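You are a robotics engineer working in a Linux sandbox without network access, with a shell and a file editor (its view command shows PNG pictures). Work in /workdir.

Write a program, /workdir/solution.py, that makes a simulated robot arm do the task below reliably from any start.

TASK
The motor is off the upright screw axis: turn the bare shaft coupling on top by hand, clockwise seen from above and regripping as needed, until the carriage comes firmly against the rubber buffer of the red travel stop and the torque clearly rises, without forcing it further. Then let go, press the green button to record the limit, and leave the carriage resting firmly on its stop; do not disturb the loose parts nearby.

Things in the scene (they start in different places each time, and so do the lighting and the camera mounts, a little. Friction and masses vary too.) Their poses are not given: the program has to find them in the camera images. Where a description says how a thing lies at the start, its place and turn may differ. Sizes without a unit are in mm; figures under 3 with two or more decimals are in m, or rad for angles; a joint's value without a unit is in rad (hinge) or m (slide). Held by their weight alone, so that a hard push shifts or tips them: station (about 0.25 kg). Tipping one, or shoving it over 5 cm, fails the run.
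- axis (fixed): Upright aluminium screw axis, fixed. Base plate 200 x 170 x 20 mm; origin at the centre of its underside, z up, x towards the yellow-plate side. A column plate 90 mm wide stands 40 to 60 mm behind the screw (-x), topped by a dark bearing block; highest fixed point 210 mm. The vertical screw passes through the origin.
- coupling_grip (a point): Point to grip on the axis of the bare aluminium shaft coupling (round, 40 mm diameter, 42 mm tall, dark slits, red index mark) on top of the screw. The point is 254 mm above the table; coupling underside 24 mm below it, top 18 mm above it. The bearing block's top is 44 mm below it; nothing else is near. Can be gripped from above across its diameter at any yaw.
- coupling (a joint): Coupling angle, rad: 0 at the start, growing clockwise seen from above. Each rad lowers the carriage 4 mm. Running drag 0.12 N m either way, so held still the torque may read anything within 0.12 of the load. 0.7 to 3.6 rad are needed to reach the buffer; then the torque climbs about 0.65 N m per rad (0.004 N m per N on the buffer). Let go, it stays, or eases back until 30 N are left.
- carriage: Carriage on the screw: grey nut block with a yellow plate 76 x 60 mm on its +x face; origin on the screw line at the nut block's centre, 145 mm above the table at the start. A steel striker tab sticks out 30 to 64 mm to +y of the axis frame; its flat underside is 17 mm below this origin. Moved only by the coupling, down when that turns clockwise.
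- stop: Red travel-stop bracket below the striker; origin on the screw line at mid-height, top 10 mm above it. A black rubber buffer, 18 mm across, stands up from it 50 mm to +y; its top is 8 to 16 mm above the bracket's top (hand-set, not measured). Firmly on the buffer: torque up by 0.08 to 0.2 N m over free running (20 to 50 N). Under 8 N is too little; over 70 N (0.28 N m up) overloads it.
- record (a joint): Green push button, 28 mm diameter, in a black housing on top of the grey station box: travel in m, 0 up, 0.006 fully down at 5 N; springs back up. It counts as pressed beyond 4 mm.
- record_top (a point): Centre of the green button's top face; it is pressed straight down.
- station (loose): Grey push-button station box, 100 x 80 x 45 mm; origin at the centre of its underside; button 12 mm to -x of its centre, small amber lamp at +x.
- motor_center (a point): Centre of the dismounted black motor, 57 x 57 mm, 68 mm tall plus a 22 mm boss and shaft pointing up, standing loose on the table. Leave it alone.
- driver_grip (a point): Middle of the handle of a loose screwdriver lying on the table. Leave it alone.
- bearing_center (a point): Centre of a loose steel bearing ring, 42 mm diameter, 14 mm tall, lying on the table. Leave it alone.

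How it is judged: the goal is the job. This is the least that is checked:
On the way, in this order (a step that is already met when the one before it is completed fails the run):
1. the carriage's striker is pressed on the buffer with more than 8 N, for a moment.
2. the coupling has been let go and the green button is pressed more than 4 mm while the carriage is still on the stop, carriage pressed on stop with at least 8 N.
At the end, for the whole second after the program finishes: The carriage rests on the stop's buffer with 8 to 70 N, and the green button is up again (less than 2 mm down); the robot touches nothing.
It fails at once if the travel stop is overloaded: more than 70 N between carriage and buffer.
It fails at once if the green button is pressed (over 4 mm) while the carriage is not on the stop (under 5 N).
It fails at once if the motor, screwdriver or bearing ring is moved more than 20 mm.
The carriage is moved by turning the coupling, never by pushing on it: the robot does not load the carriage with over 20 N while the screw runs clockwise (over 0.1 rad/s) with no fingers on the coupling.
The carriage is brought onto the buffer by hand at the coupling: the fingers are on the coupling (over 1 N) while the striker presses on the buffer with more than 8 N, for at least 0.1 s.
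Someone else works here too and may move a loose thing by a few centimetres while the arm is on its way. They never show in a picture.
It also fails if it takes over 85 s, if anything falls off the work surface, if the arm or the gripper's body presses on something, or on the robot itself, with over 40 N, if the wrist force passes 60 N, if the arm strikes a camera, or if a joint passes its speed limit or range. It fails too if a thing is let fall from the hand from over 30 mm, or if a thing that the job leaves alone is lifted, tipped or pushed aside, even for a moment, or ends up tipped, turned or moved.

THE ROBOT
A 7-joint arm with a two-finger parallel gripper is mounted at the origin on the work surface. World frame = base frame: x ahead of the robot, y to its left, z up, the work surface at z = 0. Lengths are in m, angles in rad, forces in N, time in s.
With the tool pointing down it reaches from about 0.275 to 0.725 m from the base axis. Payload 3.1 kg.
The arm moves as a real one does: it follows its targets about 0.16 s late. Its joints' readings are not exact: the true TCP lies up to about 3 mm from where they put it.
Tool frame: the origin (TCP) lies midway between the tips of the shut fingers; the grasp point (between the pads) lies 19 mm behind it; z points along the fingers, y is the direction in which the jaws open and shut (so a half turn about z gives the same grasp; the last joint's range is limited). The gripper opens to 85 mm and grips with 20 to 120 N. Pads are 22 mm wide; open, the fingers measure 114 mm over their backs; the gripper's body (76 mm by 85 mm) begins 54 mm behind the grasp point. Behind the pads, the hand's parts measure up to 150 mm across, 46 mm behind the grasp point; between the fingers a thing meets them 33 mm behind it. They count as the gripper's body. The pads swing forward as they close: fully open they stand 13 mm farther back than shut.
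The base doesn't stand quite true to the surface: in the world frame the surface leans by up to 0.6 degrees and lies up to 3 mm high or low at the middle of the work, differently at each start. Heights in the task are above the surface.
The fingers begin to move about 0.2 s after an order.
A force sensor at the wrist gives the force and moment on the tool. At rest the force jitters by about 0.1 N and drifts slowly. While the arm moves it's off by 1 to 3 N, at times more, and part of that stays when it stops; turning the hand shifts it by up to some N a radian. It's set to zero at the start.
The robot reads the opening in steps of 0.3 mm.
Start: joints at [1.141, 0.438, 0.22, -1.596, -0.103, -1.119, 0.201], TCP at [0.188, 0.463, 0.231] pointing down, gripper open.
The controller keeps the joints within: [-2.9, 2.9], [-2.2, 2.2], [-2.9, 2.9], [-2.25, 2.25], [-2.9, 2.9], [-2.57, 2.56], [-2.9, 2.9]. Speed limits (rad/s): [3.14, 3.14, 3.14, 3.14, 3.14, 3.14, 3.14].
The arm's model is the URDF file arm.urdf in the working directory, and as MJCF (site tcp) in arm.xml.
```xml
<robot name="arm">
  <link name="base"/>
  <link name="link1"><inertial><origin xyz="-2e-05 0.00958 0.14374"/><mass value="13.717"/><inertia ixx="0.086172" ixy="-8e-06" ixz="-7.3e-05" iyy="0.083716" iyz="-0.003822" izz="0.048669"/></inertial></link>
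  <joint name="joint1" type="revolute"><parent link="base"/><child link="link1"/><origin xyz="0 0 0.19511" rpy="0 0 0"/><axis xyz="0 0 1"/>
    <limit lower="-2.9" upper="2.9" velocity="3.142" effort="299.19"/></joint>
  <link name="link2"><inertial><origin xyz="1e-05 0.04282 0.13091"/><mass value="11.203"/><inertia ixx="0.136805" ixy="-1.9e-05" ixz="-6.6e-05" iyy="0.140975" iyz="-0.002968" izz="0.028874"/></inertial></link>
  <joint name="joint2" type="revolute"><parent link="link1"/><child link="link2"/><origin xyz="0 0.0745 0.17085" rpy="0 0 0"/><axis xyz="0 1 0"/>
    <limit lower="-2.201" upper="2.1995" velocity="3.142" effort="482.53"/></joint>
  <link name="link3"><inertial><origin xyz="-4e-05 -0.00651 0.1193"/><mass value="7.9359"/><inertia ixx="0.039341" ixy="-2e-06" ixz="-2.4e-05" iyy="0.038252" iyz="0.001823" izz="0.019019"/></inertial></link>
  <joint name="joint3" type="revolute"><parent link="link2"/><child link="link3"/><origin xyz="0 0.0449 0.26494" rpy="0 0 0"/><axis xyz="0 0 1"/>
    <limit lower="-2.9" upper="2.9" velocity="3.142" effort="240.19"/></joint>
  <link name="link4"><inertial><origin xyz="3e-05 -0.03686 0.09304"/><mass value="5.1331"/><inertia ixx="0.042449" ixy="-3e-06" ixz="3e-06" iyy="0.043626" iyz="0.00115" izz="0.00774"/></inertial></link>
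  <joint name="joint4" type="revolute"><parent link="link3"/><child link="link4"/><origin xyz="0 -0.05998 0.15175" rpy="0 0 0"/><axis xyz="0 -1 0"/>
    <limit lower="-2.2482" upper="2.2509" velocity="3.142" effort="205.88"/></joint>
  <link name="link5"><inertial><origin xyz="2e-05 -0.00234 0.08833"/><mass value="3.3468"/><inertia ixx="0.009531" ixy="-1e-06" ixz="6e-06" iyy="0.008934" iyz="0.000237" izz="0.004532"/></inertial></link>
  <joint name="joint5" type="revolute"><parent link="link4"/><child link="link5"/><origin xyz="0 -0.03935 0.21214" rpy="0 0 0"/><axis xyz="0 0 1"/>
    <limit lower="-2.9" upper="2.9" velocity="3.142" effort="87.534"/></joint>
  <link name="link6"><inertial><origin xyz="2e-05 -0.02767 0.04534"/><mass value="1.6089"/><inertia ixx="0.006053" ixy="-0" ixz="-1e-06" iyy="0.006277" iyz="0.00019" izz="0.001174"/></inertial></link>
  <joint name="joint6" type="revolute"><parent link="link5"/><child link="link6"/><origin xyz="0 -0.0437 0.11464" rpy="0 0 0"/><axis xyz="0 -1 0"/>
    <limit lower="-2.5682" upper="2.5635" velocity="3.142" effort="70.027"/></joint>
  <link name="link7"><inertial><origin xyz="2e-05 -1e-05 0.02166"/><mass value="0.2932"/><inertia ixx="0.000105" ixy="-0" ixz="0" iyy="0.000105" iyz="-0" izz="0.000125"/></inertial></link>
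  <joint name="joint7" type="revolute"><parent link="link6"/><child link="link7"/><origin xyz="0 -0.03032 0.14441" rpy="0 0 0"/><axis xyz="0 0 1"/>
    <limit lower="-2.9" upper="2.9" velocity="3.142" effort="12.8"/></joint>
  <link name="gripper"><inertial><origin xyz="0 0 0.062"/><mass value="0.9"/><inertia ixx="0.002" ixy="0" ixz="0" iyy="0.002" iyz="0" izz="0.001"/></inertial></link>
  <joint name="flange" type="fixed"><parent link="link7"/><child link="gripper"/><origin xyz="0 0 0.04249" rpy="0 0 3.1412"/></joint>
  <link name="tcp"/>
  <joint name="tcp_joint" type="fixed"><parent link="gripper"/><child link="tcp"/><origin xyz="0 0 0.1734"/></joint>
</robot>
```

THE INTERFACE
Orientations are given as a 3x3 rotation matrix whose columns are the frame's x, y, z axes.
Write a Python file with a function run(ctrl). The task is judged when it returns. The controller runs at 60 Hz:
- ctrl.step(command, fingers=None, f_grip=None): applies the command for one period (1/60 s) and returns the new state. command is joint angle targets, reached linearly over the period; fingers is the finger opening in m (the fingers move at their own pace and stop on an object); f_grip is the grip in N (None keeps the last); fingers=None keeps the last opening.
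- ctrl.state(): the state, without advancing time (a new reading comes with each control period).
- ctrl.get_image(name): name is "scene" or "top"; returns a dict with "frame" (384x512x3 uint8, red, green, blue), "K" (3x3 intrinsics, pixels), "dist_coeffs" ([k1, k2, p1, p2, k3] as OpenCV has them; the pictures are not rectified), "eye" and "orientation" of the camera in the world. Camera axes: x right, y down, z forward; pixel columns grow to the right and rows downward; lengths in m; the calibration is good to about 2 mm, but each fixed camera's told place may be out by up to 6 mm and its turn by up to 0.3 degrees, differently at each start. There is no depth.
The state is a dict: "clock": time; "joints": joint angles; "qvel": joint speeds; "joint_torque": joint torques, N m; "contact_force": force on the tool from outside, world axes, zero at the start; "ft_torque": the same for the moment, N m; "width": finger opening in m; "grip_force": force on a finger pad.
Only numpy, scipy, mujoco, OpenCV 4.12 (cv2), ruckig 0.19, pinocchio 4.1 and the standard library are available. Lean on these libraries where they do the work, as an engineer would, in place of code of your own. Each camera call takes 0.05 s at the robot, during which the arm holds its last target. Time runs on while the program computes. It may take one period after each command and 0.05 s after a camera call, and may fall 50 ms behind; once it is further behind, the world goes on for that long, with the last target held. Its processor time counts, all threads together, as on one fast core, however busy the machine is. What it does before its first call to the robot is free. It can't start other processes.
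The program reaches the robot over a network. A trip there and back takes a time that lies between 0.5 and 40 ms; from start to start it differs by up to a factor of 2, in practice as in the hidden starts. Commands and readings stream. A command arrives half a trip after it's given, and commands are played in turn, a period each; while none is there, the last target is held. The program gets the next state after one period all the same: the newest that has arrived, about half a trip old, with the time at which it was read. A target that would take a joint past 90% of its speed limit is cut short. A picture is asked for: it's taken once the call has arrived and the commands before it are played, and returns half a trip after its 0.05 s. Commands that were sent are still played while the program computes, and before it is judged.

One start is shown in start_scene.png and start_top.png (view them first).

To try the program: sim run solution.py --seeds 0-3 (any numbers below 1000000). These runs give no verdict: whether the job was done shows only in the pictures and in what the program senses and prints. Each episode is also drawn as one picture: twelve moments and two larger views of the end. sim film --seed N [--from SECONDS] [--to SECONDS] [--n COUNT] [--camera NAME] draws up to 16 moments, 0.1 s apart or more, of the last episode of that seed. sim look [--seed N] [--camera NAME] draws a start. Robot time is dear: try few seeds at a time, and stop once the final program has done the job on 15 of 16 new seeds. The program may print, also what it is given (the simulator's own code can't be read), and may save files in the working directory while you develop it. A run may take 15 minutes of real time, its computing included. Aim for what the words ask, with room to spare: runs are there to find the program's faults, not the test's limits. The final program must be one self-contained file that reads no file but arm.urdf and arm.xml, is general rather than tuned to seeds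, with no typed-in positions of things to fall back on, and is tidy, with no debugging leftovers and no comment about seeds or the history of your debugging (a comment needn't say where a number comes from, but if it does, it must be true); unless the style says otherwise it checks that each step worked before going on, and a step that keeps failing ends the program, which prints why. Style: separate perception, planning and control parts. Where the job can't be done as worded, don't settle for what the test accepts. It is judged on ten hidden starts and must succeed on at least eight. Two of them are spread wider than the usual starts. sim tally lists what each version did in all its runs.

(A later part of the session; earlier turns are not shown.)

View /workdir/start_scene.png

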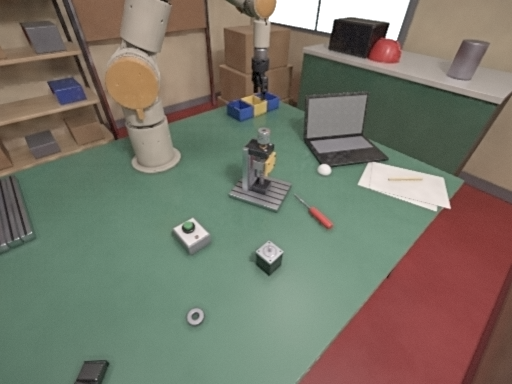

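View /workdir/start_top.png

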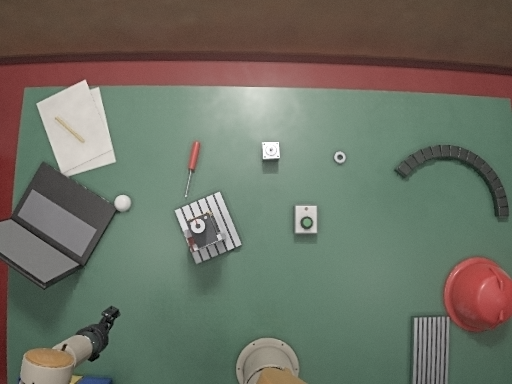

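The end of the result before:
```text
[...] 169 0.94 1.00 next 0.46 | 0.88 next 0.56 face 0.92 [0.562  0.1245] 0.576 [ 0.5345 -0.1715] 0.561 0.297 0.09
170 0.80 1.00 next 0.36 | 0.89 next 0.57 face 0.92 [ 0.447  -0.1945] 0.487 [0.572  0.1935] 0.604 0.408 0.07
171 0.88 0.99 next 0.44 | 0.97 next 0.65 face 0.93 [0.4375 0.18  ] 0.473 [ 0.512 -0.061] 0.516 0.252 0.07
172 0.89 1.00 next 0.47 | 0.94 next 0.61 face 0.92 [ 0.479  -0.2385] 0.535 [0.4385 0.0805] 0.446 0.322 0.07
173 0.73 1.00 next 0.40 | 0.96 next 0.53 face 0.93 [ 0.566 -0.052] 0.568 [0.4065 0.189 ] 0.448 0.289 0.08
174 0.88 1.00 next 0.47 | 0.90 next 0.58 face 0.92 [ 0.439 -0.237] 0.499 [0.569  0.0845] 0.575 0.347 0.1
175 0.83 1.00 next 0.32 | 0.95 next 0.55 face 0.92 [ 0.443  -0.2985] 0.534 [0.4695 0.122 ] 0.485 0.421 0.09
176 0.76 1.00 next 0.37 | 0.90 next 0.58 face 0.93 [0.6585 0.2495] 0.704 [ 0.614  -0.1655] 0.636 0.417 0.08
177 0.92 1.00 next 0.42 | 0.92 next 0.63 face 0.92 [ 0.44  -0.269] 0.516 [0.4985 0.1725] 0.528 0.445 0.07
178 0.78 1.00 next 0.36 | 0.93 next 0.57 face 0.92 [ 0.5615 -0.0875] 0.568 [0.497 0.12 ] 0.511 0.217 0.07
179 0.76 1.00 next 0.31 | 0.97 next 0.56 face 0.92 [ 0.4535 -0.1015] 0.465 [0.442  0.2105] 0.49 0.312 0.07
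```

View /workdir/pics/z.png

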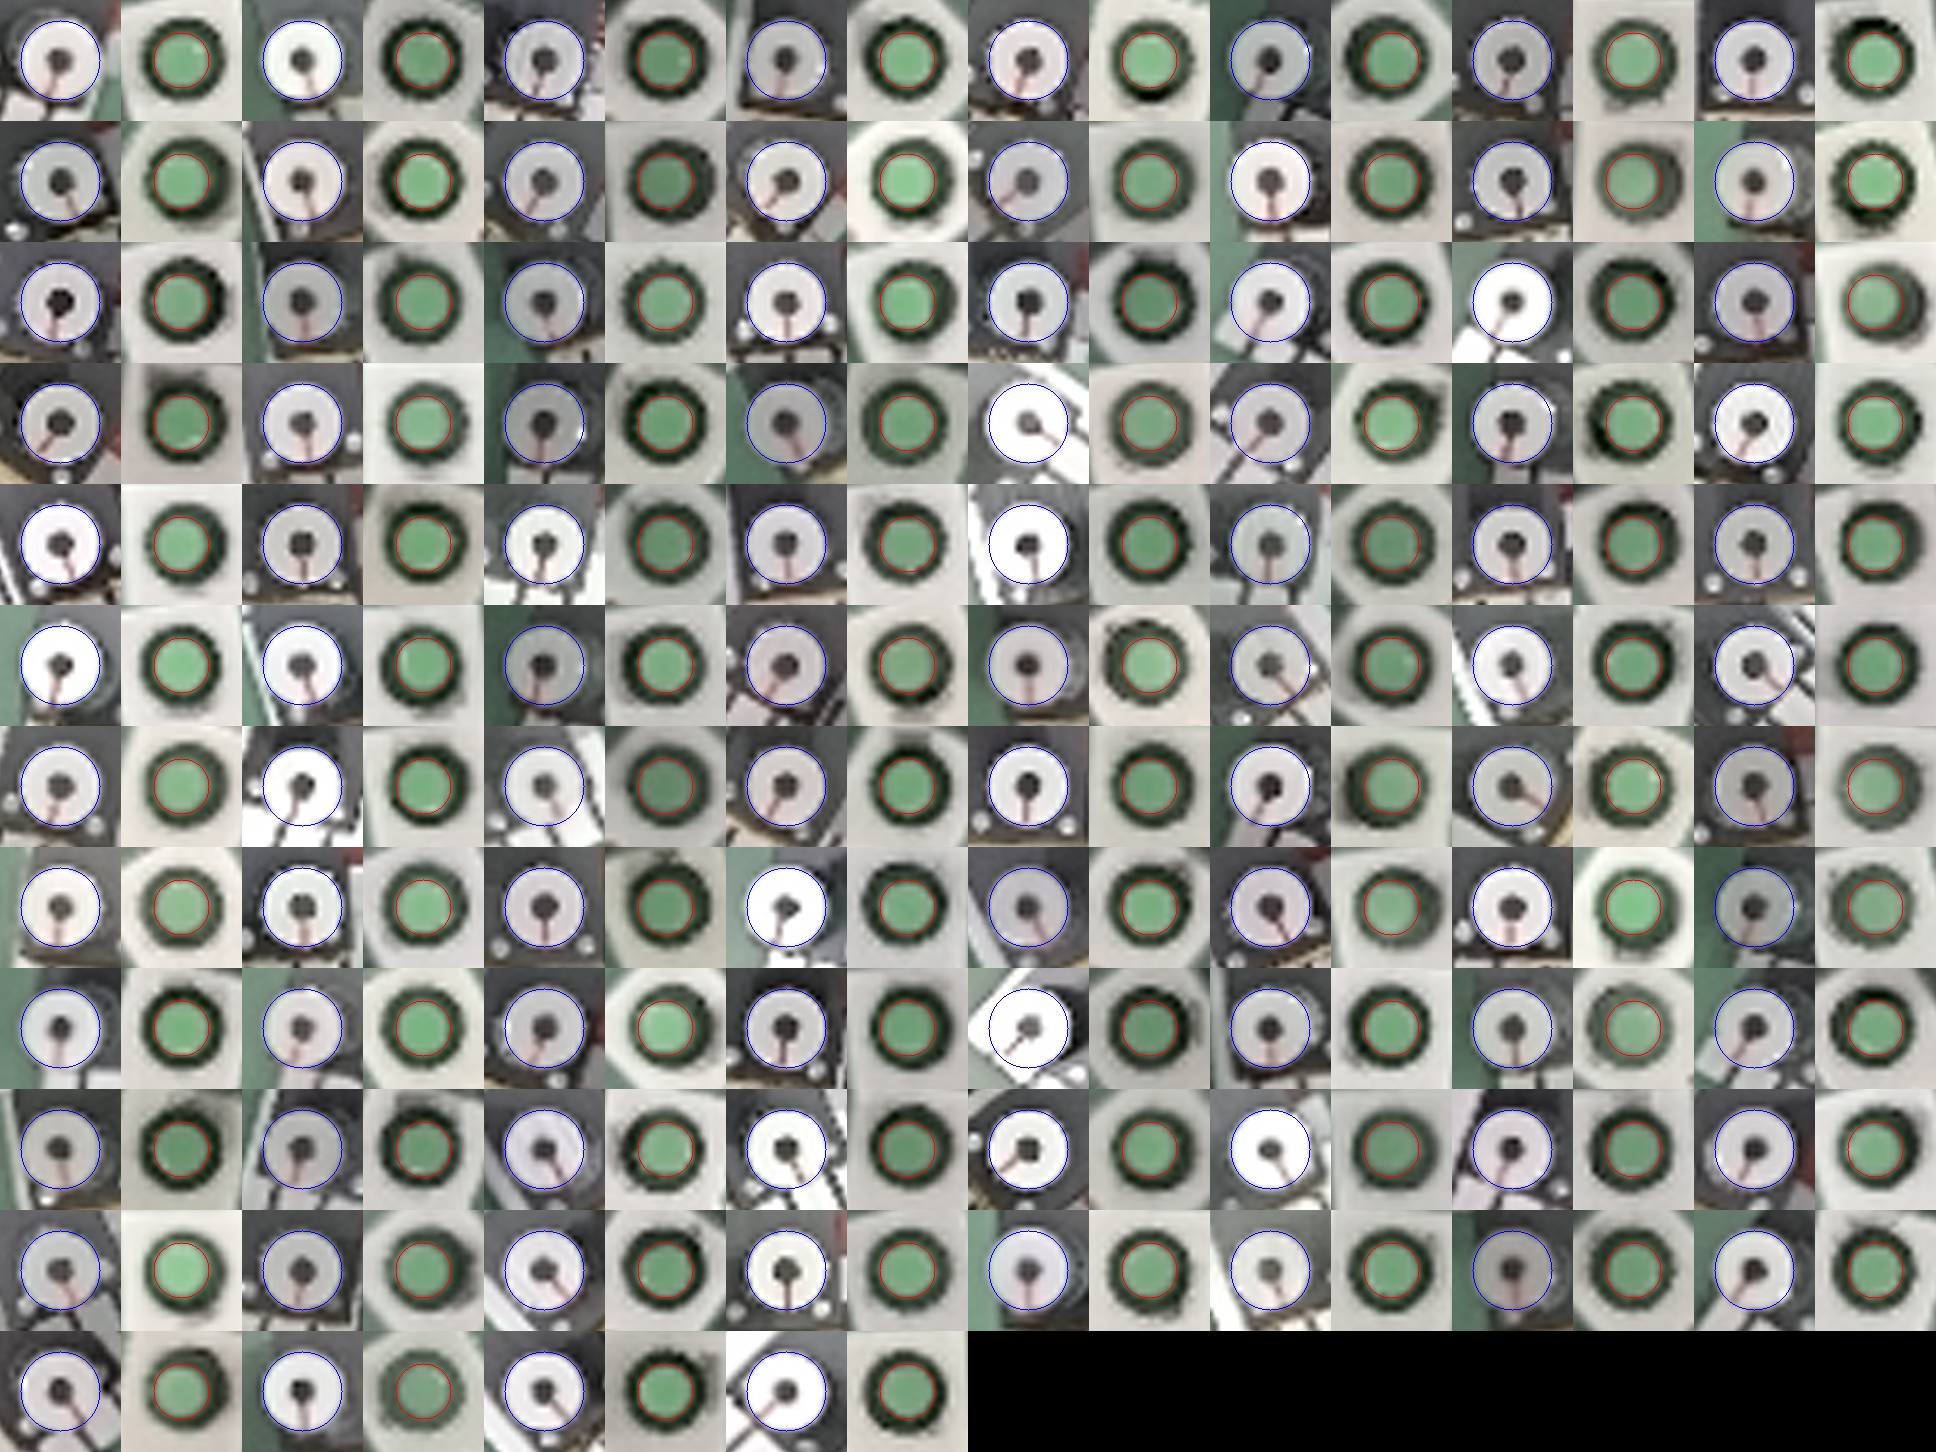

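```bash
cd /workdir; cat > motion.py <<'E'

# ------------------------------------------------------------------ planning

SHOULDER_HEIGHT = 0.366
WRIST_TO_TCP = 0.3603
MAX_STRETCH = 0.7425


def azimuth(point):
    return math.atan2(point[1], point[0])


def tool_rotation(point, roll):
    """Tool pointing down and turned `roll` clockwise from the arm's direction.

    Where the wrist could not get above the point, the tool leans outwards just enough.
    """
    radius, lean = math.hypot(point[0], point[1]), 0.0
    for _ in range(3):
        rise = point[2] + WRIST_TO_TCP * math.cos(lean) - SHOULDER_HEIGHT
        lean = math.asin(max(0.0, radius - math.sqrt(MAX_STRETCH ** 2 - rise ** 2)) / WRIST_TO_TCP)
    turns = [azimuth(point), -lean, -roll]
    return Rotation.from_euler("ZYZ", turns).as_matrix() @ np.diag([1.0, -1.0, -1.0])


class Kinematics:
    def __init__(self):
        self.model = mujoco.MjModel.from_xml_path("arm.xml")
        self.data = mujoco.MjData(self.model)
        self.jacobian = np.zeros((6, 7))

    def forward(self, q):
        self.data.qpos[:] = q
        mujoco.mj_kinematics(self.model, self.data)
        return self.data.site_xpos[0].copy(), self.data.site_xmat[0].reshape(3, 3).copy()

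    def inverse(self, point, rotation, seed):
        """Joints near `seed` that give the pose; the redundant third joint keeps its value."""
        q, free = np.array(seed, float), [0, 1, 3, 4, 5, 6]
        for _ in range(50):
            p, r = self.forward(q)
            error = np.r_[point - p, Rotation.from_matrix(rotation @ r.T).as_rotvec()]
            if np.abs(error).max() < 1e-6:
                break
            mujoco.mj_comPos(self.model, self.data)
            mujoco.mj_jacSite(self.model, self.data, self.jacobian[:3], self.jacobian[3:], 0)
            j = self.jacobian[:, free]
            step = np.linalg.solve(j.T @ j + 1e-6 * np.eye(6), j.T @ error)
            q[free] += step / max(1.0, np.abs(step).max() / 0.2)
        low, high = self.model.jnt_range.T
        if np.abs(error).max() > 1e-4 or np.any(q < low + 0.02) or np.any(q > high - 0.02):
            raise TaskError(f"the arm cannot reach {np.round(point, 3)}")
        return q


def profile(start, goal, speed, acceleration):
    """Jerk-limited samples, one per period, of a straight rest-to-rest move."""
    n = len(start)
    request = InputParameter(n)
    request.current_position, request.target_position = list(start), list(goal)
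    request.max_velocity, request.max_acceleration = list(speed), list(acceleration)
    request.max_jerk = [8 * a for a in acceleration]
    request.synchronization = Synchronization.Phase
    path = Trajectory(n)
    Ruckig(n).calculate(request, path)
    return [np.array(path.at_time(min(k * DT, path.duration))[0])
            for k in range(1, math.ceil(path.duration / DT) + 1)]

E
sed -i 's/^from ruckig.*/&\nfrom scipy.spatial.transform import Rotation/' perc.py
cat perc.py motion.py > base.py; cat > k.py <<'E'
from base import *
import time
np.set_printoptions(precision=3,suppress=True)
k=Kinematics(); q0=np.array([1.141, 0.438, 0.22, -1.596, -0.103, -1.119, 0.201]); print(k.forward(q0))
for q3 in(0,.22,-.22):
  q0[2]=q3
  for r,z in((.4,.34),(.5,.24),(.69,.24),(.7,.24),(.71,.24),(.72,.24),(.7,.33),(.7,.07),(.4,.07)):
    p=np.array([r,0,z]);R=tool_rotation(p,0)
    try: t=time.time();q=k.inverse(p,R,q0);print(r,z,q,R[:,2],time.time()-t)
    except TaskError as e: print(e)
E
python3 k.py
```

```text
(array([0.188, 0.463, 0.231]), array([[ 0.376,  0.927, -0.   ],
       [ 0.927, -0.376, -0.   ],
       [-0.   , -0.   , -1.   ]]))
0.4 0.34 [ 0.135  0.189  0.    -1.613 -0.    -1.339  0.136] [ 0.  0. -1.] 0.0017352104187011719
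0.5 0.24 [ 0.108  0.496  0.    -1.491 -0.    -1.154  0.109] [ 0.  0. -1.] 0.000978708267211914
0.69 0.24 [ 0.078  1.054  0.    -0.429 -0.    -1.658  0.079] [ 0.  0. -1.] 0.0012683868408203125
0.7 0.24 [ 0.077  1.123  0.    -0.282 -0.    -1.737  0.078] [ 0.  0. -1.] 0.0014674663543701172
0.71 0.24 [ 0.077  1.17   0.    -0.179 -0.001 -1.777  0.077] [ 0.015  0.    -1.   ] 0.0014379024505615234
0.72 0.24 [ 0.077  1.171  0.    -0.179 -0.003 -1.749  0.076] [ 0.043  0.    -0.999] 0.0014882087707519531
0.7 0.33 [ 0.081  1.041  0.    -0.18  -0.007 -1.833  0.079] [ 0.087  0.    -0.996] 0.0013153553009033203
0.7 0.07 [ 0.077  1.179  0.    -0.685 -0.    -1.277  0.078] [ 0.  0. -1.] 0.0011332035064697266
0.4 0.07 [ 0.135  0.589  0.    -2.024  0.    -0.529  0.136] [ 0.  0. -1.] 0.0010144710540771484
0.4 0.34 [-0.053  0.124  0.22  -1.686 -0.028 -1.335  0.172] [ 0.  0. -1.] 0.0010662078857421875
0.5 0.24 [-0.044  0.429  0.22  -1.58  -0.1   -1.143  0.199] [ 0.  0. -1.] 0.0010213851928710938
0.69 0.24 [ 0.02   0.976  0.22  -0.547 -0.182 -1.629  0.135] [ 0.  0. -1.] 0.0013751983642578125
0.7 0.24 [ 0.033  1.04   0.22  -0.41  -0.191 -1.7    0.121] [ 0.  0. -1.] 0.0013513565063476562
0.71 0.24 [ 0.041  1.081  0.22  -0.32  -0.199 -1.732  0.111] [ 0.015  0.    -1.   ] 0.0013952255249023438
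0.72 0.24 [ 0.041  1.081  0.22  -0.321 -0.202 -1.704  0.111] [ 0.043  0.    -0.999] 0.0014910697937011719
0.7 0.33 [ 0.043  0.952  0.22  -0.32  -0.198 -1.789  0.113] [ 0.087  0.    -0.996] 0.001409292221069336
0.7 0.07 [-0.001  1.105  0.22  -0.804 -0.207 -1.249  0.166] [ 0.  0. -1.] 0.0012733936309814453
0.4 0.07 [-0.035  0.521  0.22  -2.14  -0.227 -0.502  0.357] [ 0.  0. -1.] 0.0010161399841308594
0.4 0.34 [ 0.307  0.263 -0.22  -1.541  0.058 -1.344  0.082] [ 0.  0. -1.] 0.0006961822509765625
0.5 0.24 [ 0.242  0.578 -0.22  -1.404  0.13  -1.174  0.007] [ 0.  0. -1.] 0.0008056163787841797
0.69 0.24 [ 0.109  1.129 -0.22  -0.337  0.2   -1.683  0.037] [ 0.  0. -1.] 0.0011675357818603516
0.7 0.24 [ 0.094  1.193 -0.22  -0.196  0.208 -1.757  0.051] [ 0.  0. -1.] 0.001188516616821289
0.71 0.24 [ 0.084  1.234 -0.22  -0.104  0.213 -1.791  0.061] [ 0.015  0.    -1.   ] 0.0013072490692138672
0.72 0.24 [ 0.084  1.235 -0.22  -0.104  0.211 -1.763  0.06 ] [ 0.043  0.    -0.999] 0.0013000965118408203
0.7 0.33 [ 0.088  1.105 -0.22  -0.105  0.204 -1.847  0.062] [ 0.087  0.    -0.996] 0.0012993812561035156
0.7 0.07 [ 0.129  1.259 -0.22  -0.584  0.217 -1.311  0.005] [ 0.  0. -1.] 0.001138448715209961
0.4 0.07 [ 0.288  0.68  -0.22  -1.907  0.253 -0.581 -0.097] [ 0.  0. -1.] 0.0008220672607421875
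```

```bash
cd /workdir; sed -i 's/MAX_STRETCH = 0.7425/MAX_STRETCH = 0.747/' motion.py; cat > arm.py <<'E'

# ------------------------------------------------------------------- control
LOG=[]
class Arm:
    def __init__(self, ctrl, kinematics):
        self.ctrl, self.kinematics = ctrl, kinematics
        self.state = ctrl.state()
        self.q = np.array(self.state["joints"], float)
        self.point, rotation = kinematics.forward(self.q)
        self.roll = (azimuth(self.point) - azimuth(rotation[:, 0]) + math.pi) % (2 * math.pi) - math.pi
        self.opening, self.grip = 0.085, 20.0
        self.tag=''
    def step(self):
        self.q = self.kinematics.inverse(self.point, tool_rotation(self.point, self.roll), self.q)
        self.state = self.ctrl.step(self.q, self.opening, self.grip)
        LOG.append(dict(self.state,tag=self.tag,cmd=np.r_[self.point,self.roll,self.opening],q=self.q.copy(),p=self.kinematics.forward(self.state['joints'])[0]))
    def wait(self,t):
        F=[]
        for _ in range(round(t/DT)): self.step(); F.append(self.state['contact_force'])
        return np.mean(F,0)
    def move(self,point,roll=None,speed=.3):
        roll=self.roll if roll is None else roll
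        pol=lambda p,r:[azimuth(p),math.hypot(p[0],p[1]),p[2],r]
        for a,r,z,self.roll in profile(pol(self.point,self.roll),pol(point,roll),[2*speed,speed,speed,1.8],[2,1,1,5]):
            self.point=np.array([r*math.cos(a),r*math.sin(a),z]); self.step()
    def look(self,n): return View([self.ctrl.get_image(n) for _ in range(3)])
def run(ctrl):
    import pickle
    try: exp(ctrl)
    finally: pickle.dump(LOG,open(f'/workdir/data/log_{NAME}.pkl','wb'))
def exp(ctrl):
    global NAME
    a=Arm(ctrl,Kinematics()); top=a.look('top'); c=find_coupling(top); b=find_button(top); NAME=f'{c[0]*100:.0f}';print(c,b,NAME)
    a.move(np.r_[a.point[:2],.34]); a.move(np.r_[c,.33],-1.0,.4); a.move(np.r_[c,.238],speed=.1)
    for roll in(-1.0,-2.57):
        a.tag='rot';a.opening=.075;a.wait(.5);a.move(a.point,roll);a.wait(.4);F0=a.wait(.2);a.tag='close'
        y=tool_rotation(a.point,a.roll)[:,1]
        for k in range(330):
            f=(a.state['contact_force']-F0)@y
            if abs(f)<4: a.opening=max(.03,a.opening-.012*DT)
            a.point=a.point+y*np.clip(f*.0004,-.005,.005)*DT
            a.step()
        print(a.point[:2]-c,a.state['width'])
    a.tag='grip';a.grip=50;a.wait(.7);a.tag='turn';T=[]
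    for k in range(900):
        a.roll+=.3*DT*min(1,k/20)
        f=a.state['contact_force']-F0; f[2]=0
        a.point=a.point+np.clip(f*.0001,-.003,.003)*DT
        a.step();T.append(a.state['ft_torque'][2])
        if k>100 and np.mean(T[-6:])-np.mean(T[40:100])>.11: break
    a.tag='hold';a.wait(.8);a.opening=.085;a.tag='open';a.wait(1)
    r=a.roll;a.tag='dry';a.move(a.point,-2.57);a.wait(.5)
    while a.roll<min(r,0): a.roll+=.3*DT;a.step()
    a.tag='go';a.move(np.r_[a.point[:2],.33]);a.opening=0
    b=find_button(a.look('top')) if False else b
    b=b+a.point[:2]-c
    a.move(np.r_[b,.33],0);a.move(np.r_[b,.095]);a.wait(.5);F0=a.wait(.2);a.tag='press'
    while a.point[2]>.05 and a.state['contact_force'][2]-F0[2]<8: a.point[2]-=.004*DT;a.step()
    a.wait(.5);a.tag='up';a.move(np.r_[b,.12],speed=.05);a.wait(.3)
E
cat perc.py motion.py arm.py > exp1.py; sim run exp1.py --seeds 2-3
cat > pl.py <<'E'
import pickle,sys,numpy as np,cv2
def plot(name,t0=0,t1=99,out='pics/pl.png'):
    L=[l for l in pickle.load(open(f'data/log_{name}.pkl','rb')) if t0<=l['clock']<=t1]
    g=lambda k:np.array([l[k] for l in L]); t=g('clock'); cmd=g('cmd'); p=g('p')
    c0=np.median(cmd[:,:3],0)
    P=[('F',g('contact_force')),('Mz',g('ft_torque')[:,2:]),('Mxy',g('ft_torque')[:,:2]),('tau7',g('joint_torque')[:,6:]),('width,cmd,gripF',np.c_[g('width')*1e3,cmd[:,4]*1e3,g('grip_force')]),('cmd-med / meas mm',np.clip(np.c_[cmd[:,:3]-c0,p-c0]*1e3,-12,12)),('q7',np.c_[g('joints')[:,6],g('q')[:,6]])]
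    W,H=1800,190; im=np.full((H*len(P)+20,W,3),255,'u1'); col=[(0,0,220),(0,160,0),(220,0,0),(150,150,255),(120,220,120),(255,170,120)]
    X=lambda t_:(60+(t_-t[0])/(t[-1]-t[0])*(W-70))
    for i,(n,Y) in enumerate(P):
        lo,hi=Y.min(),Y.max()+1e-9; y=lambda v:i*H+H-8-(v-lo)/(hi-lo)*(H-16)
        for v in np.linspace(lo,hi,5): cv2.line(im,(60,int(y(v))),(W,int(y(v))),(225,)*3); cv2.putText(im,f'{v:.3g}',(0,int(y(v))+4),0,.4,(0,0,0))
        for j in range(Y.shape[1]): cv2.polylines(im,[np.c_[X(t),y(Y[:,j])].astype('i4')],False,col[j])
        cv2.putText(im,n,(70,i*H+20),0,.5,(0,0,0))
    for s in range(int(t[0])+1,int(t[-1])+1): cv2.putText(im,str(s),(int(X(s))-5,H*len(P)+14),0,.4,(0,0,0))
    for k in range(1,len(L)):
        if L[k]['tag']!=L[k-1]['tag']: x=int(X(t[k])); cv2.line(im,(x,0),(x,H*len(P)),(180,)*3); cv2.putText(im,L[k]['tag'],(x,35),0,.45,(0,0,0))
    cv2.imwrite(out,im)
if __name__=='__main__': plot(sys.argv[1],*map(float,sys.argv[2:4]),*sys.argv[4:])
E
ls data/log*
```

```text
seed 2: ran (54.31 s, 0.06 s of it while the program computed)
  peaks (forces smoothed over 0.04 s; joint_speed as a share of its limit): {'wrist_N': 17.67, 'joint_speed': 0.57}
  printed:
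    0.81 1.00 next 0.39 | 0.92 next 0.62 face 0.92 [0.5355 0.223 ] [ 0.511  -0.1005] 54
    [-0.00779564  0.00138802] 0.039627
    [-0.00816428 -0.00076546] 0.039627
seed 3: ran (59.49 s, 0.09 s of it while the program computed)
  peaks (forces smoothed over 0.04 s; joint_speed as a share of its limit): {'wrist_N': 32.19, 'joint_speed': 0.57}
  printed:
    0.84 1.00 next 0.46 | 0.92 next 0.56 face 0.92 [ 0.461  -0.1245] [0.5105 0.1085] 46
    [-0.00106375  0.00117386] 0.039294
    [0.00243253 0.00434855] 0.039627
seed 2 drawn, picture: /workdir/pics/film_14_2.png
seed 3 drawn, picture: /workdir/pics/film_14_3.png
2 run
data/log_46.pkl
data/log_54.pkl
```

```bash
cd /workdir; python3 pl.py 54 0 99 pics/a.png; python3 pl.py 46 0 99 pics/b.png
```

View /workdir/pics/a.png

View /workdir/pics/b.png

View /workdir/pics/film_14_3.png

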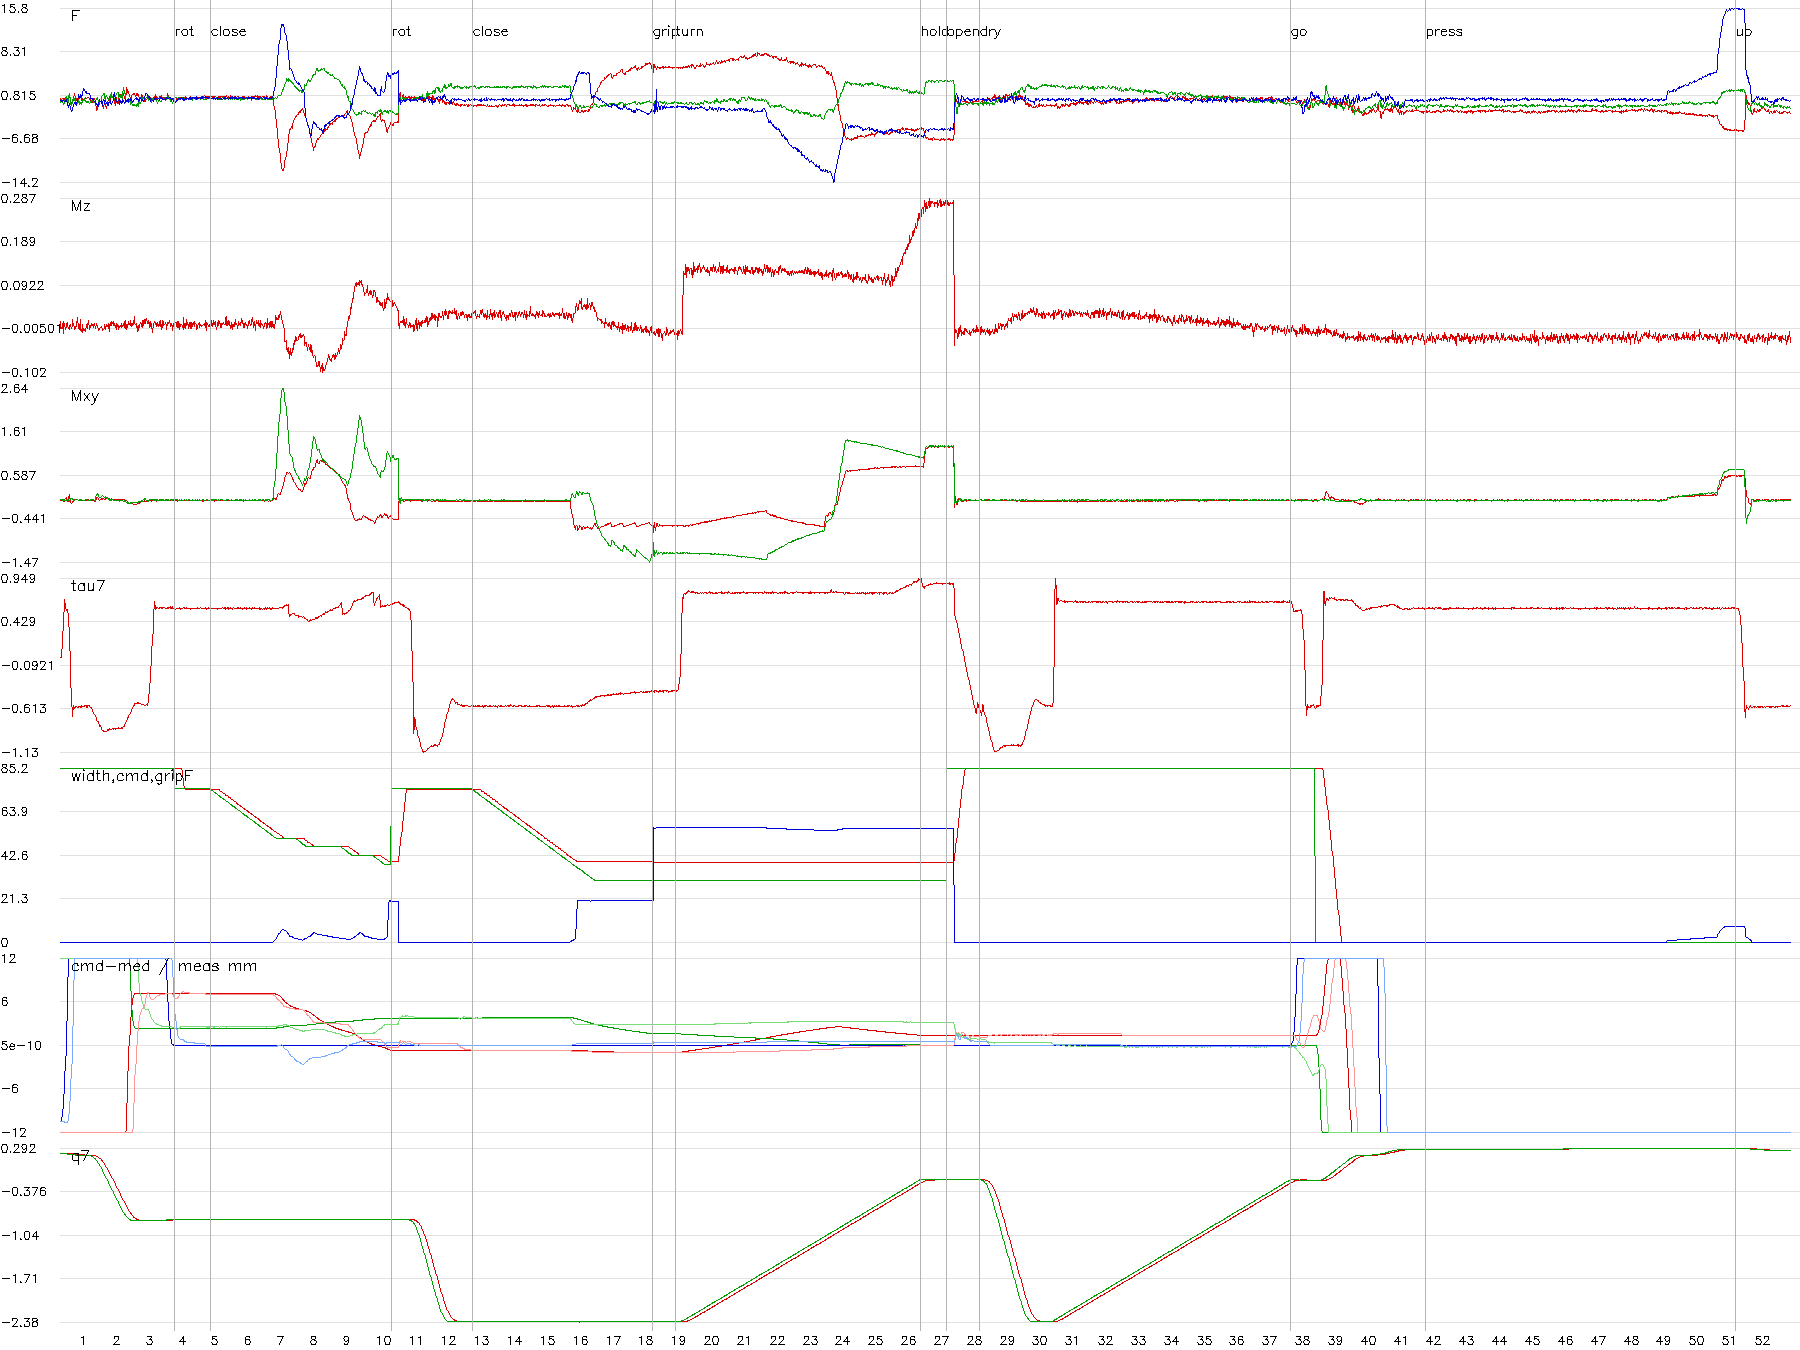

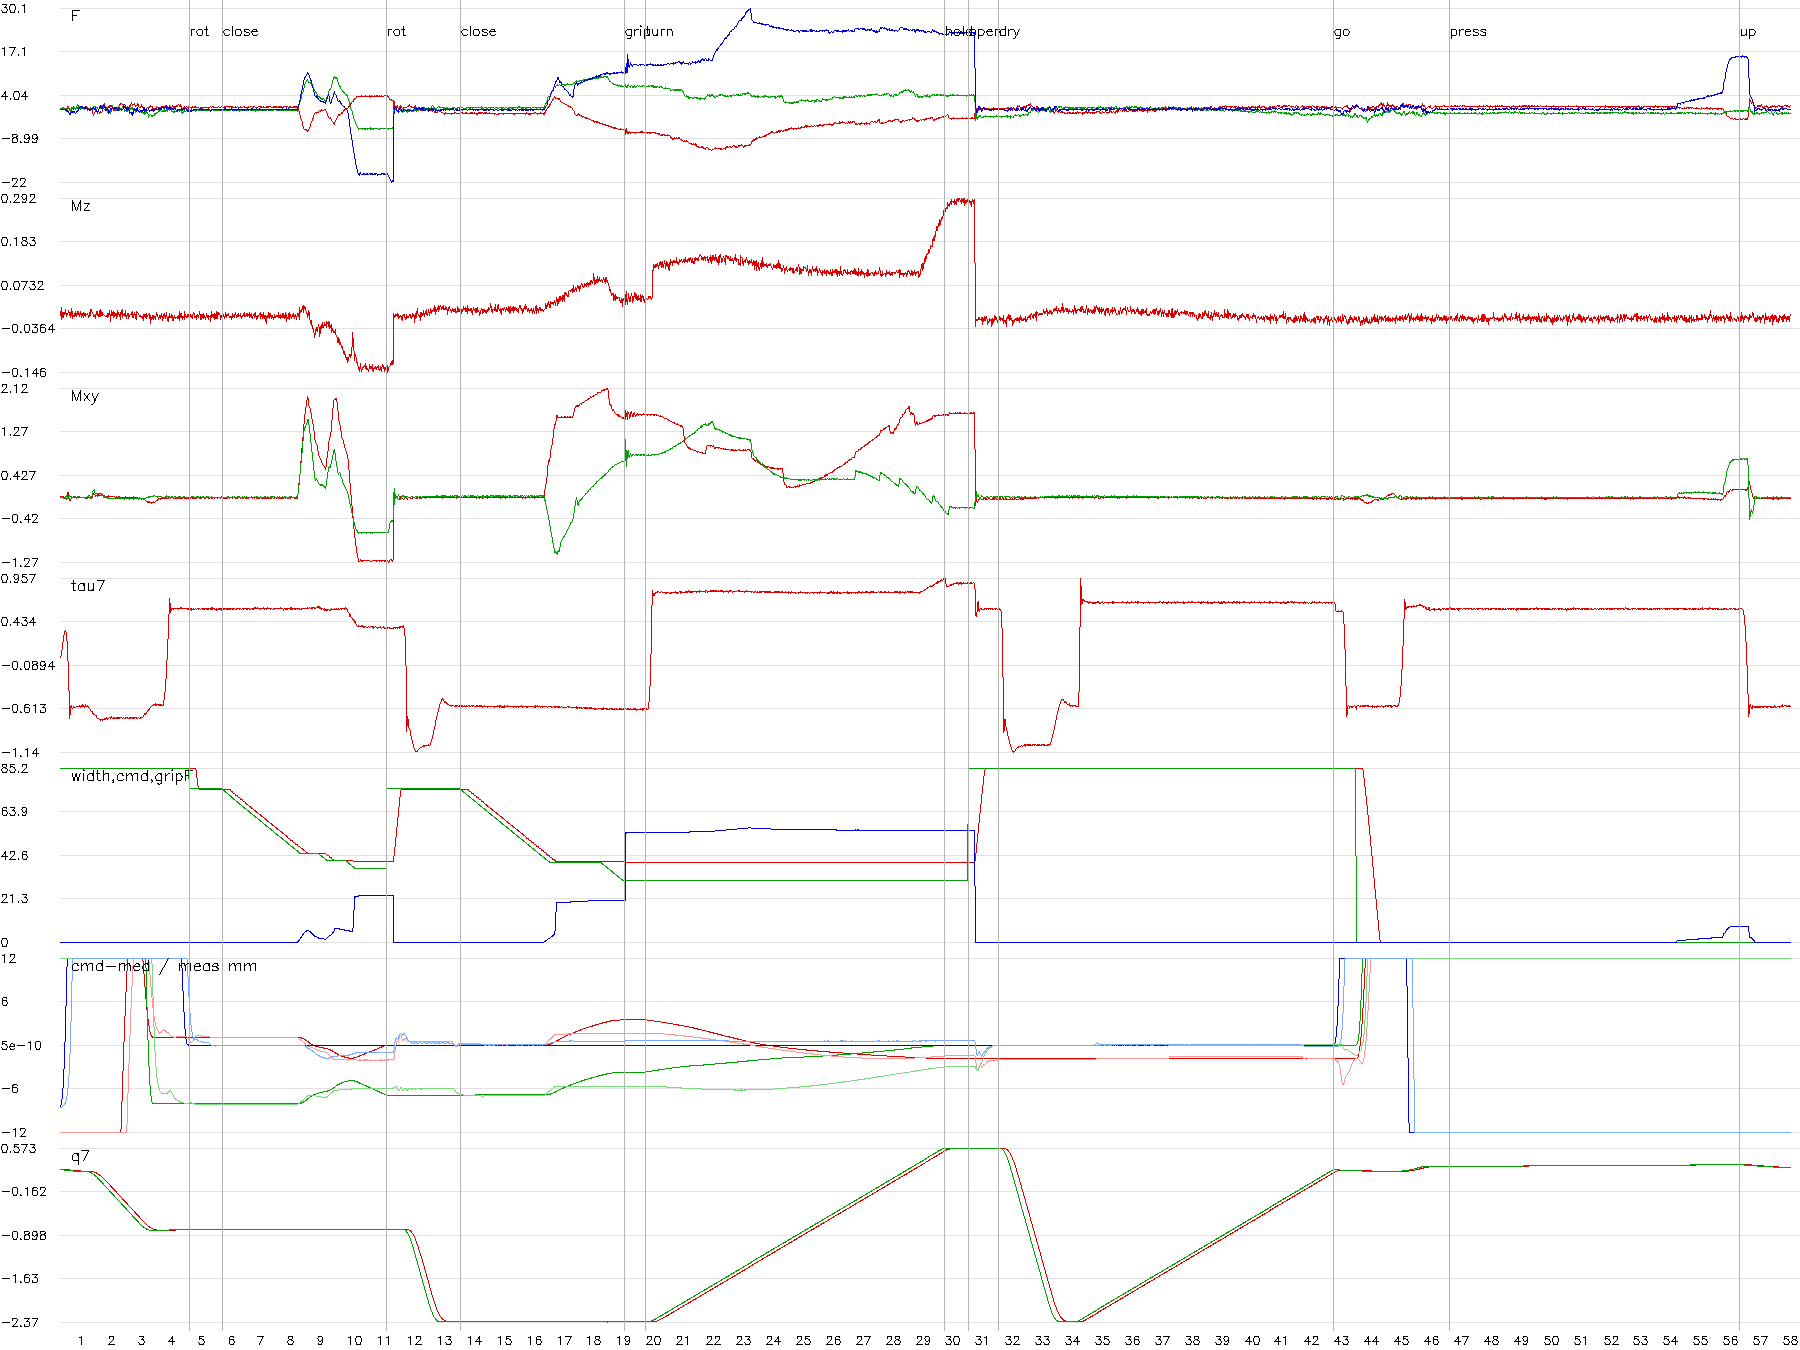

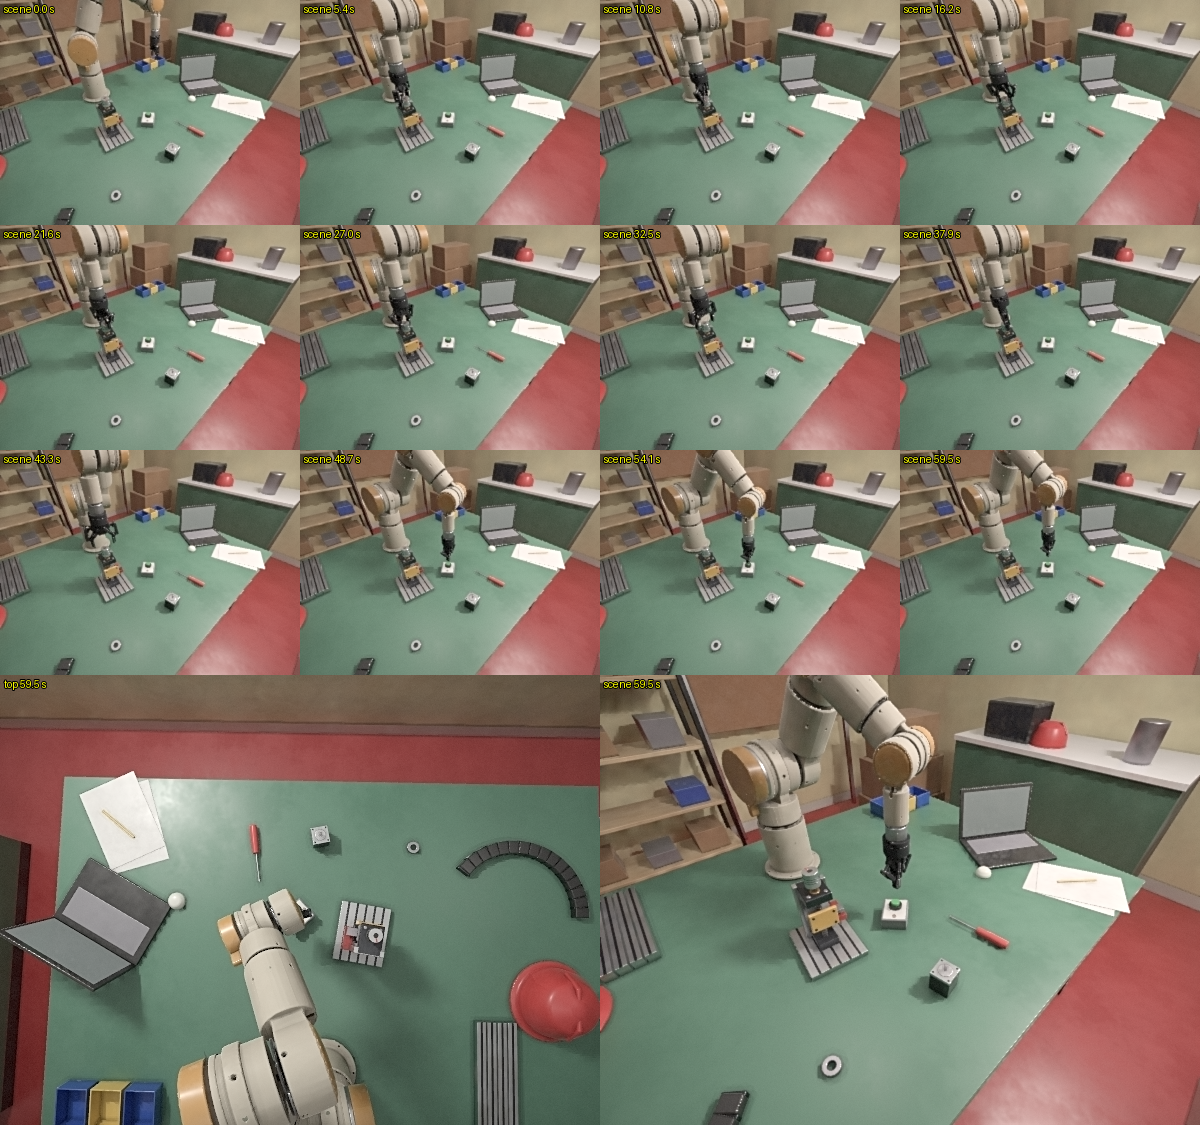

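```bash
cd /workdir; cat > q.py <<'E'
import pickle,numpy as np
np.set_printoptions(precision=2,suppress=True,linewidth=160)
for n in('54','46'):
    L=pickle.load(open(f'data/log_{n}.pkl','rb'))
    P=[l for l in L if l['tag']=='press' and l['p'][2]<.07]
    for l in P[::8]: print(round(l['p'][2]*1e3,2),round(l['cmd'][2]*1e3,2),l['contact_force'],round(l['grip_force'],2))
    C=[l for l in L if l['tag']=='close']; k=next(i for i,l in enumerate(C) if l['grip_force']>0)
    for l in C[k-2:k+8]: print(l['width'],l['contact_force'],round(l['grip_force'],2))
E
python3 q.py; cat > p3.py <<'E'
exec(open('p2.py').read().split('tt=[]')[0])
import io,contextlib
res={}
for v in V:
    with contextlib.redirect_stdout(io.StringIO()): a=find_coupling(v)
    im=v.plane(SEARCH_CENTRE, SEARCH_HALF, COUPLING_TOP, COARSE);g=im.mean(2)
    o=match_rings(g,COUPLING_RINGS,COARSE).clip(0);b=match_rings(g,BORE_RINGS,COARSE).clip(0)
    green = greenness(v.plane(SEARCH_CENTRE, SEARCH_HALF, PLATE_TOP, COARSE))
    cov = cv2.blur((green < 0.5 * np.median(green)).astype(np.float32), (55, 55))
    r=radii(.018,COARSE);k=((r>.009)&(r<.0175)).astype('f4');k/=k.sum()
    m=cv2.filter2D(g,-1,k);sd=np.sqrt((cv2.filter2D(g*g,-1,k)-m*m).clip(0)); ev=(1-2*sd/(m+1)).clip(0)
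    i,j=np.round((a-SEARCH_CENTRE)/COARSE+np.array(g.shape)//2).astype(int)
    for n,S in dict(mn=np.minimum(o,b),pr=o*b,b=b,pb=np.sqrt(o)*b,ev=np.sqrt(o)*b*ev,mnev=np.minimum(o,b)*ev).items():
        S=S*cov;s=S[i-2:i+3,j-2:j+3].max();S[i-6:i+7,j-6:j+7]=0;res.setdefault(n,[]).append((s,S.max()))
for n,r in res.items(): r=np.array(r);print(n,r[:,0].min(),r[:,1].max(),(r[:,0]/r[:,1]).min())
E
python3 p3.py
```

```text
69.99 69.27 [-1.92 -1.16 -0.18] 0.0
69.46 68.73 [-1.94 -1.2   0.19] 0.0
68.92 68.2 [-1.67 -1.14  0.22] 0.0
68.38 67.67 [-1.84 -0.81 -0.13] 0.0
67.86 67.13 [-2.14 -0.98 -0.1 ] 0.0
67.31 66.6 [-1.92 -0.87  0.12] 0.0
66.79 66.07 [-1.93 -1.07 -0.09] 0.0
66.25 65.53 [-2.   -0.96  0.13] 0.0
65.8 65.0 [-2.4  -0.59  1.38] 0.77
65.25 64.47 [-2.24 -0.75  1.48] 0.93
64.7 63.93 [-2.24 -0.8   1.99] 1.09
64.17 63.4 [-2.25 -0.68  2.44] 1.25
63.63 62.87 [-2.53 -0.47  2.51] 1.4
63.11 62.33 [-2.3  -0.74  3.13] 1.56
62.57 61.8 [-2.66 -0.66  3.36] 1.71
62.03 61.27 [-2.73 -0.75  3.5 ] 1.87
61.5 60.73 [-2.77 -0.45  4.07] 2.02
60.96 60.2 [-2.74 -0.63  4.5 ] 2.18
60.44 59.67 [-2.79 -0.83  4.67] 2.33
60.1 59.27 [-3.68  0.21  9.32] 4.55
60.0 59.27 [-4.92  1.22 14.42] 7.21
59.99 59.27 [-5.16  1.52 15.33] 7.67
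59.98 59.27 [-5.37  1.57 15.64] 7.78
0.054945 [0.61 0.23 0.38] 0.0
0.054945 [0.38 0.06 0.4 ] 0.0
0.054612 [0.39 0.3  0.83] 0.27
0.054612 [-0.62  0.45  1.05] 0.43
0.054279 [-1.5   0.19  1.7 ] 0.75
0.054279 [-1.98  0.4   2.46] 1.1
0.053946 [-2.67  0.41  3.34] 1.43
0.053613 [-3.71  0.25  4.19] 1.78
0.053613 [-4.43  0.15  5.26] 2.19
0.05328 [-5.38  0.41  6.26] 2.66
69.93 69.2 [ 0.41 -1.46 -0.13] 0.0
69.41 68.67 [ 0.62 -1.41 -0.37] 0.0
68.87 68.13 [ 0.38 -1.33 -0.27] 0.0
68.34 67.6 [ 0.44 -1.4  -0.31] 0.0
67.81 67.07 [ 0.35 -1.43 -0.29] 0.0
67.27 66.53 [ 0.59 -1.57 -0.28] 0.0
66.74 66.0 [ 0.54 -1.17 -0.21] 0.0
66.21 65.47 [ 0.53 -1.3  -0.11] 0.0
65.67 64.93 [ 0.36 -1.37 -0.15] 0.0
65.2 64.4 [ 0.18 -1.42  1.38] 0.68
64.69 63.87 [ 0.03 -1.32  1.84] 0.83
64.14 63.33 [ 0.23 -1.28  2.13] 0.99
63.6 62.8 [ 0.16 -1.06  2.33] 1.14
63.06 62.27 [-0.15 -1.43  2.56] 1.3
62.53 61.73 [-0.   -1.38  2.89] 1.45
62.0 61.2 [ 0.06 -1.47  3.06] 1.61
61.47 60.67 [ 0.01 -1.6   3.47] 1.76
60.94 60.13 [ 0.19 -1.35  3.86] 1.92
60.4 59.6 [-0.1  -1.67  3.88] 2.07
59.87 59.07 [-0.1  -1.56  4.41] 2.22
59.34 58.53 [-0.01 -1.62  4.73] 2.38
59.1 58.27 [-1.63 -1.07 11.36] 5.75
59.04 58.27 [-3.01 -0.5  14.62] 7.4
59.03 58.27 [-3.12 -0.73 15.37] 7.74
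59.03 58.27 [-3.22 -0.7  15.56] 7.79
0.047619 [ 0.43 -0.42 -0.43] 0.0
0.047619 [ 0.52 -0.77 -0.22] 0.0
0.047286 [ 0.55 -0.4  -0.26] 0.03
0.046953 [-0.31  0.24  0.38] 0.35
0.046953 [-0.54  0.77  0.98] 0.69
0.04662 [-1.04  1.26  1.38] 0.92
0.04662 [-1.59  1.5   2.19] 1.23
0.046287 [-2.11  2.19  2.97] 1.6
0.046287 [-2.79  2.69  3.83] 1.99
0.045954 [-3.3   3.04  4.36] 2.39
mn 0.5688777 0.56319225 1.2218512
pr 0.53812355 0.33531013 2.3962328
b 0.8722914 0.83093566 1.0976596
pb 0.68374425 0.45169398 1.9623262
ev 0.6026065 0.44237617 1.6766382
mnev 0.499654 0.54576826 1.3272892
```

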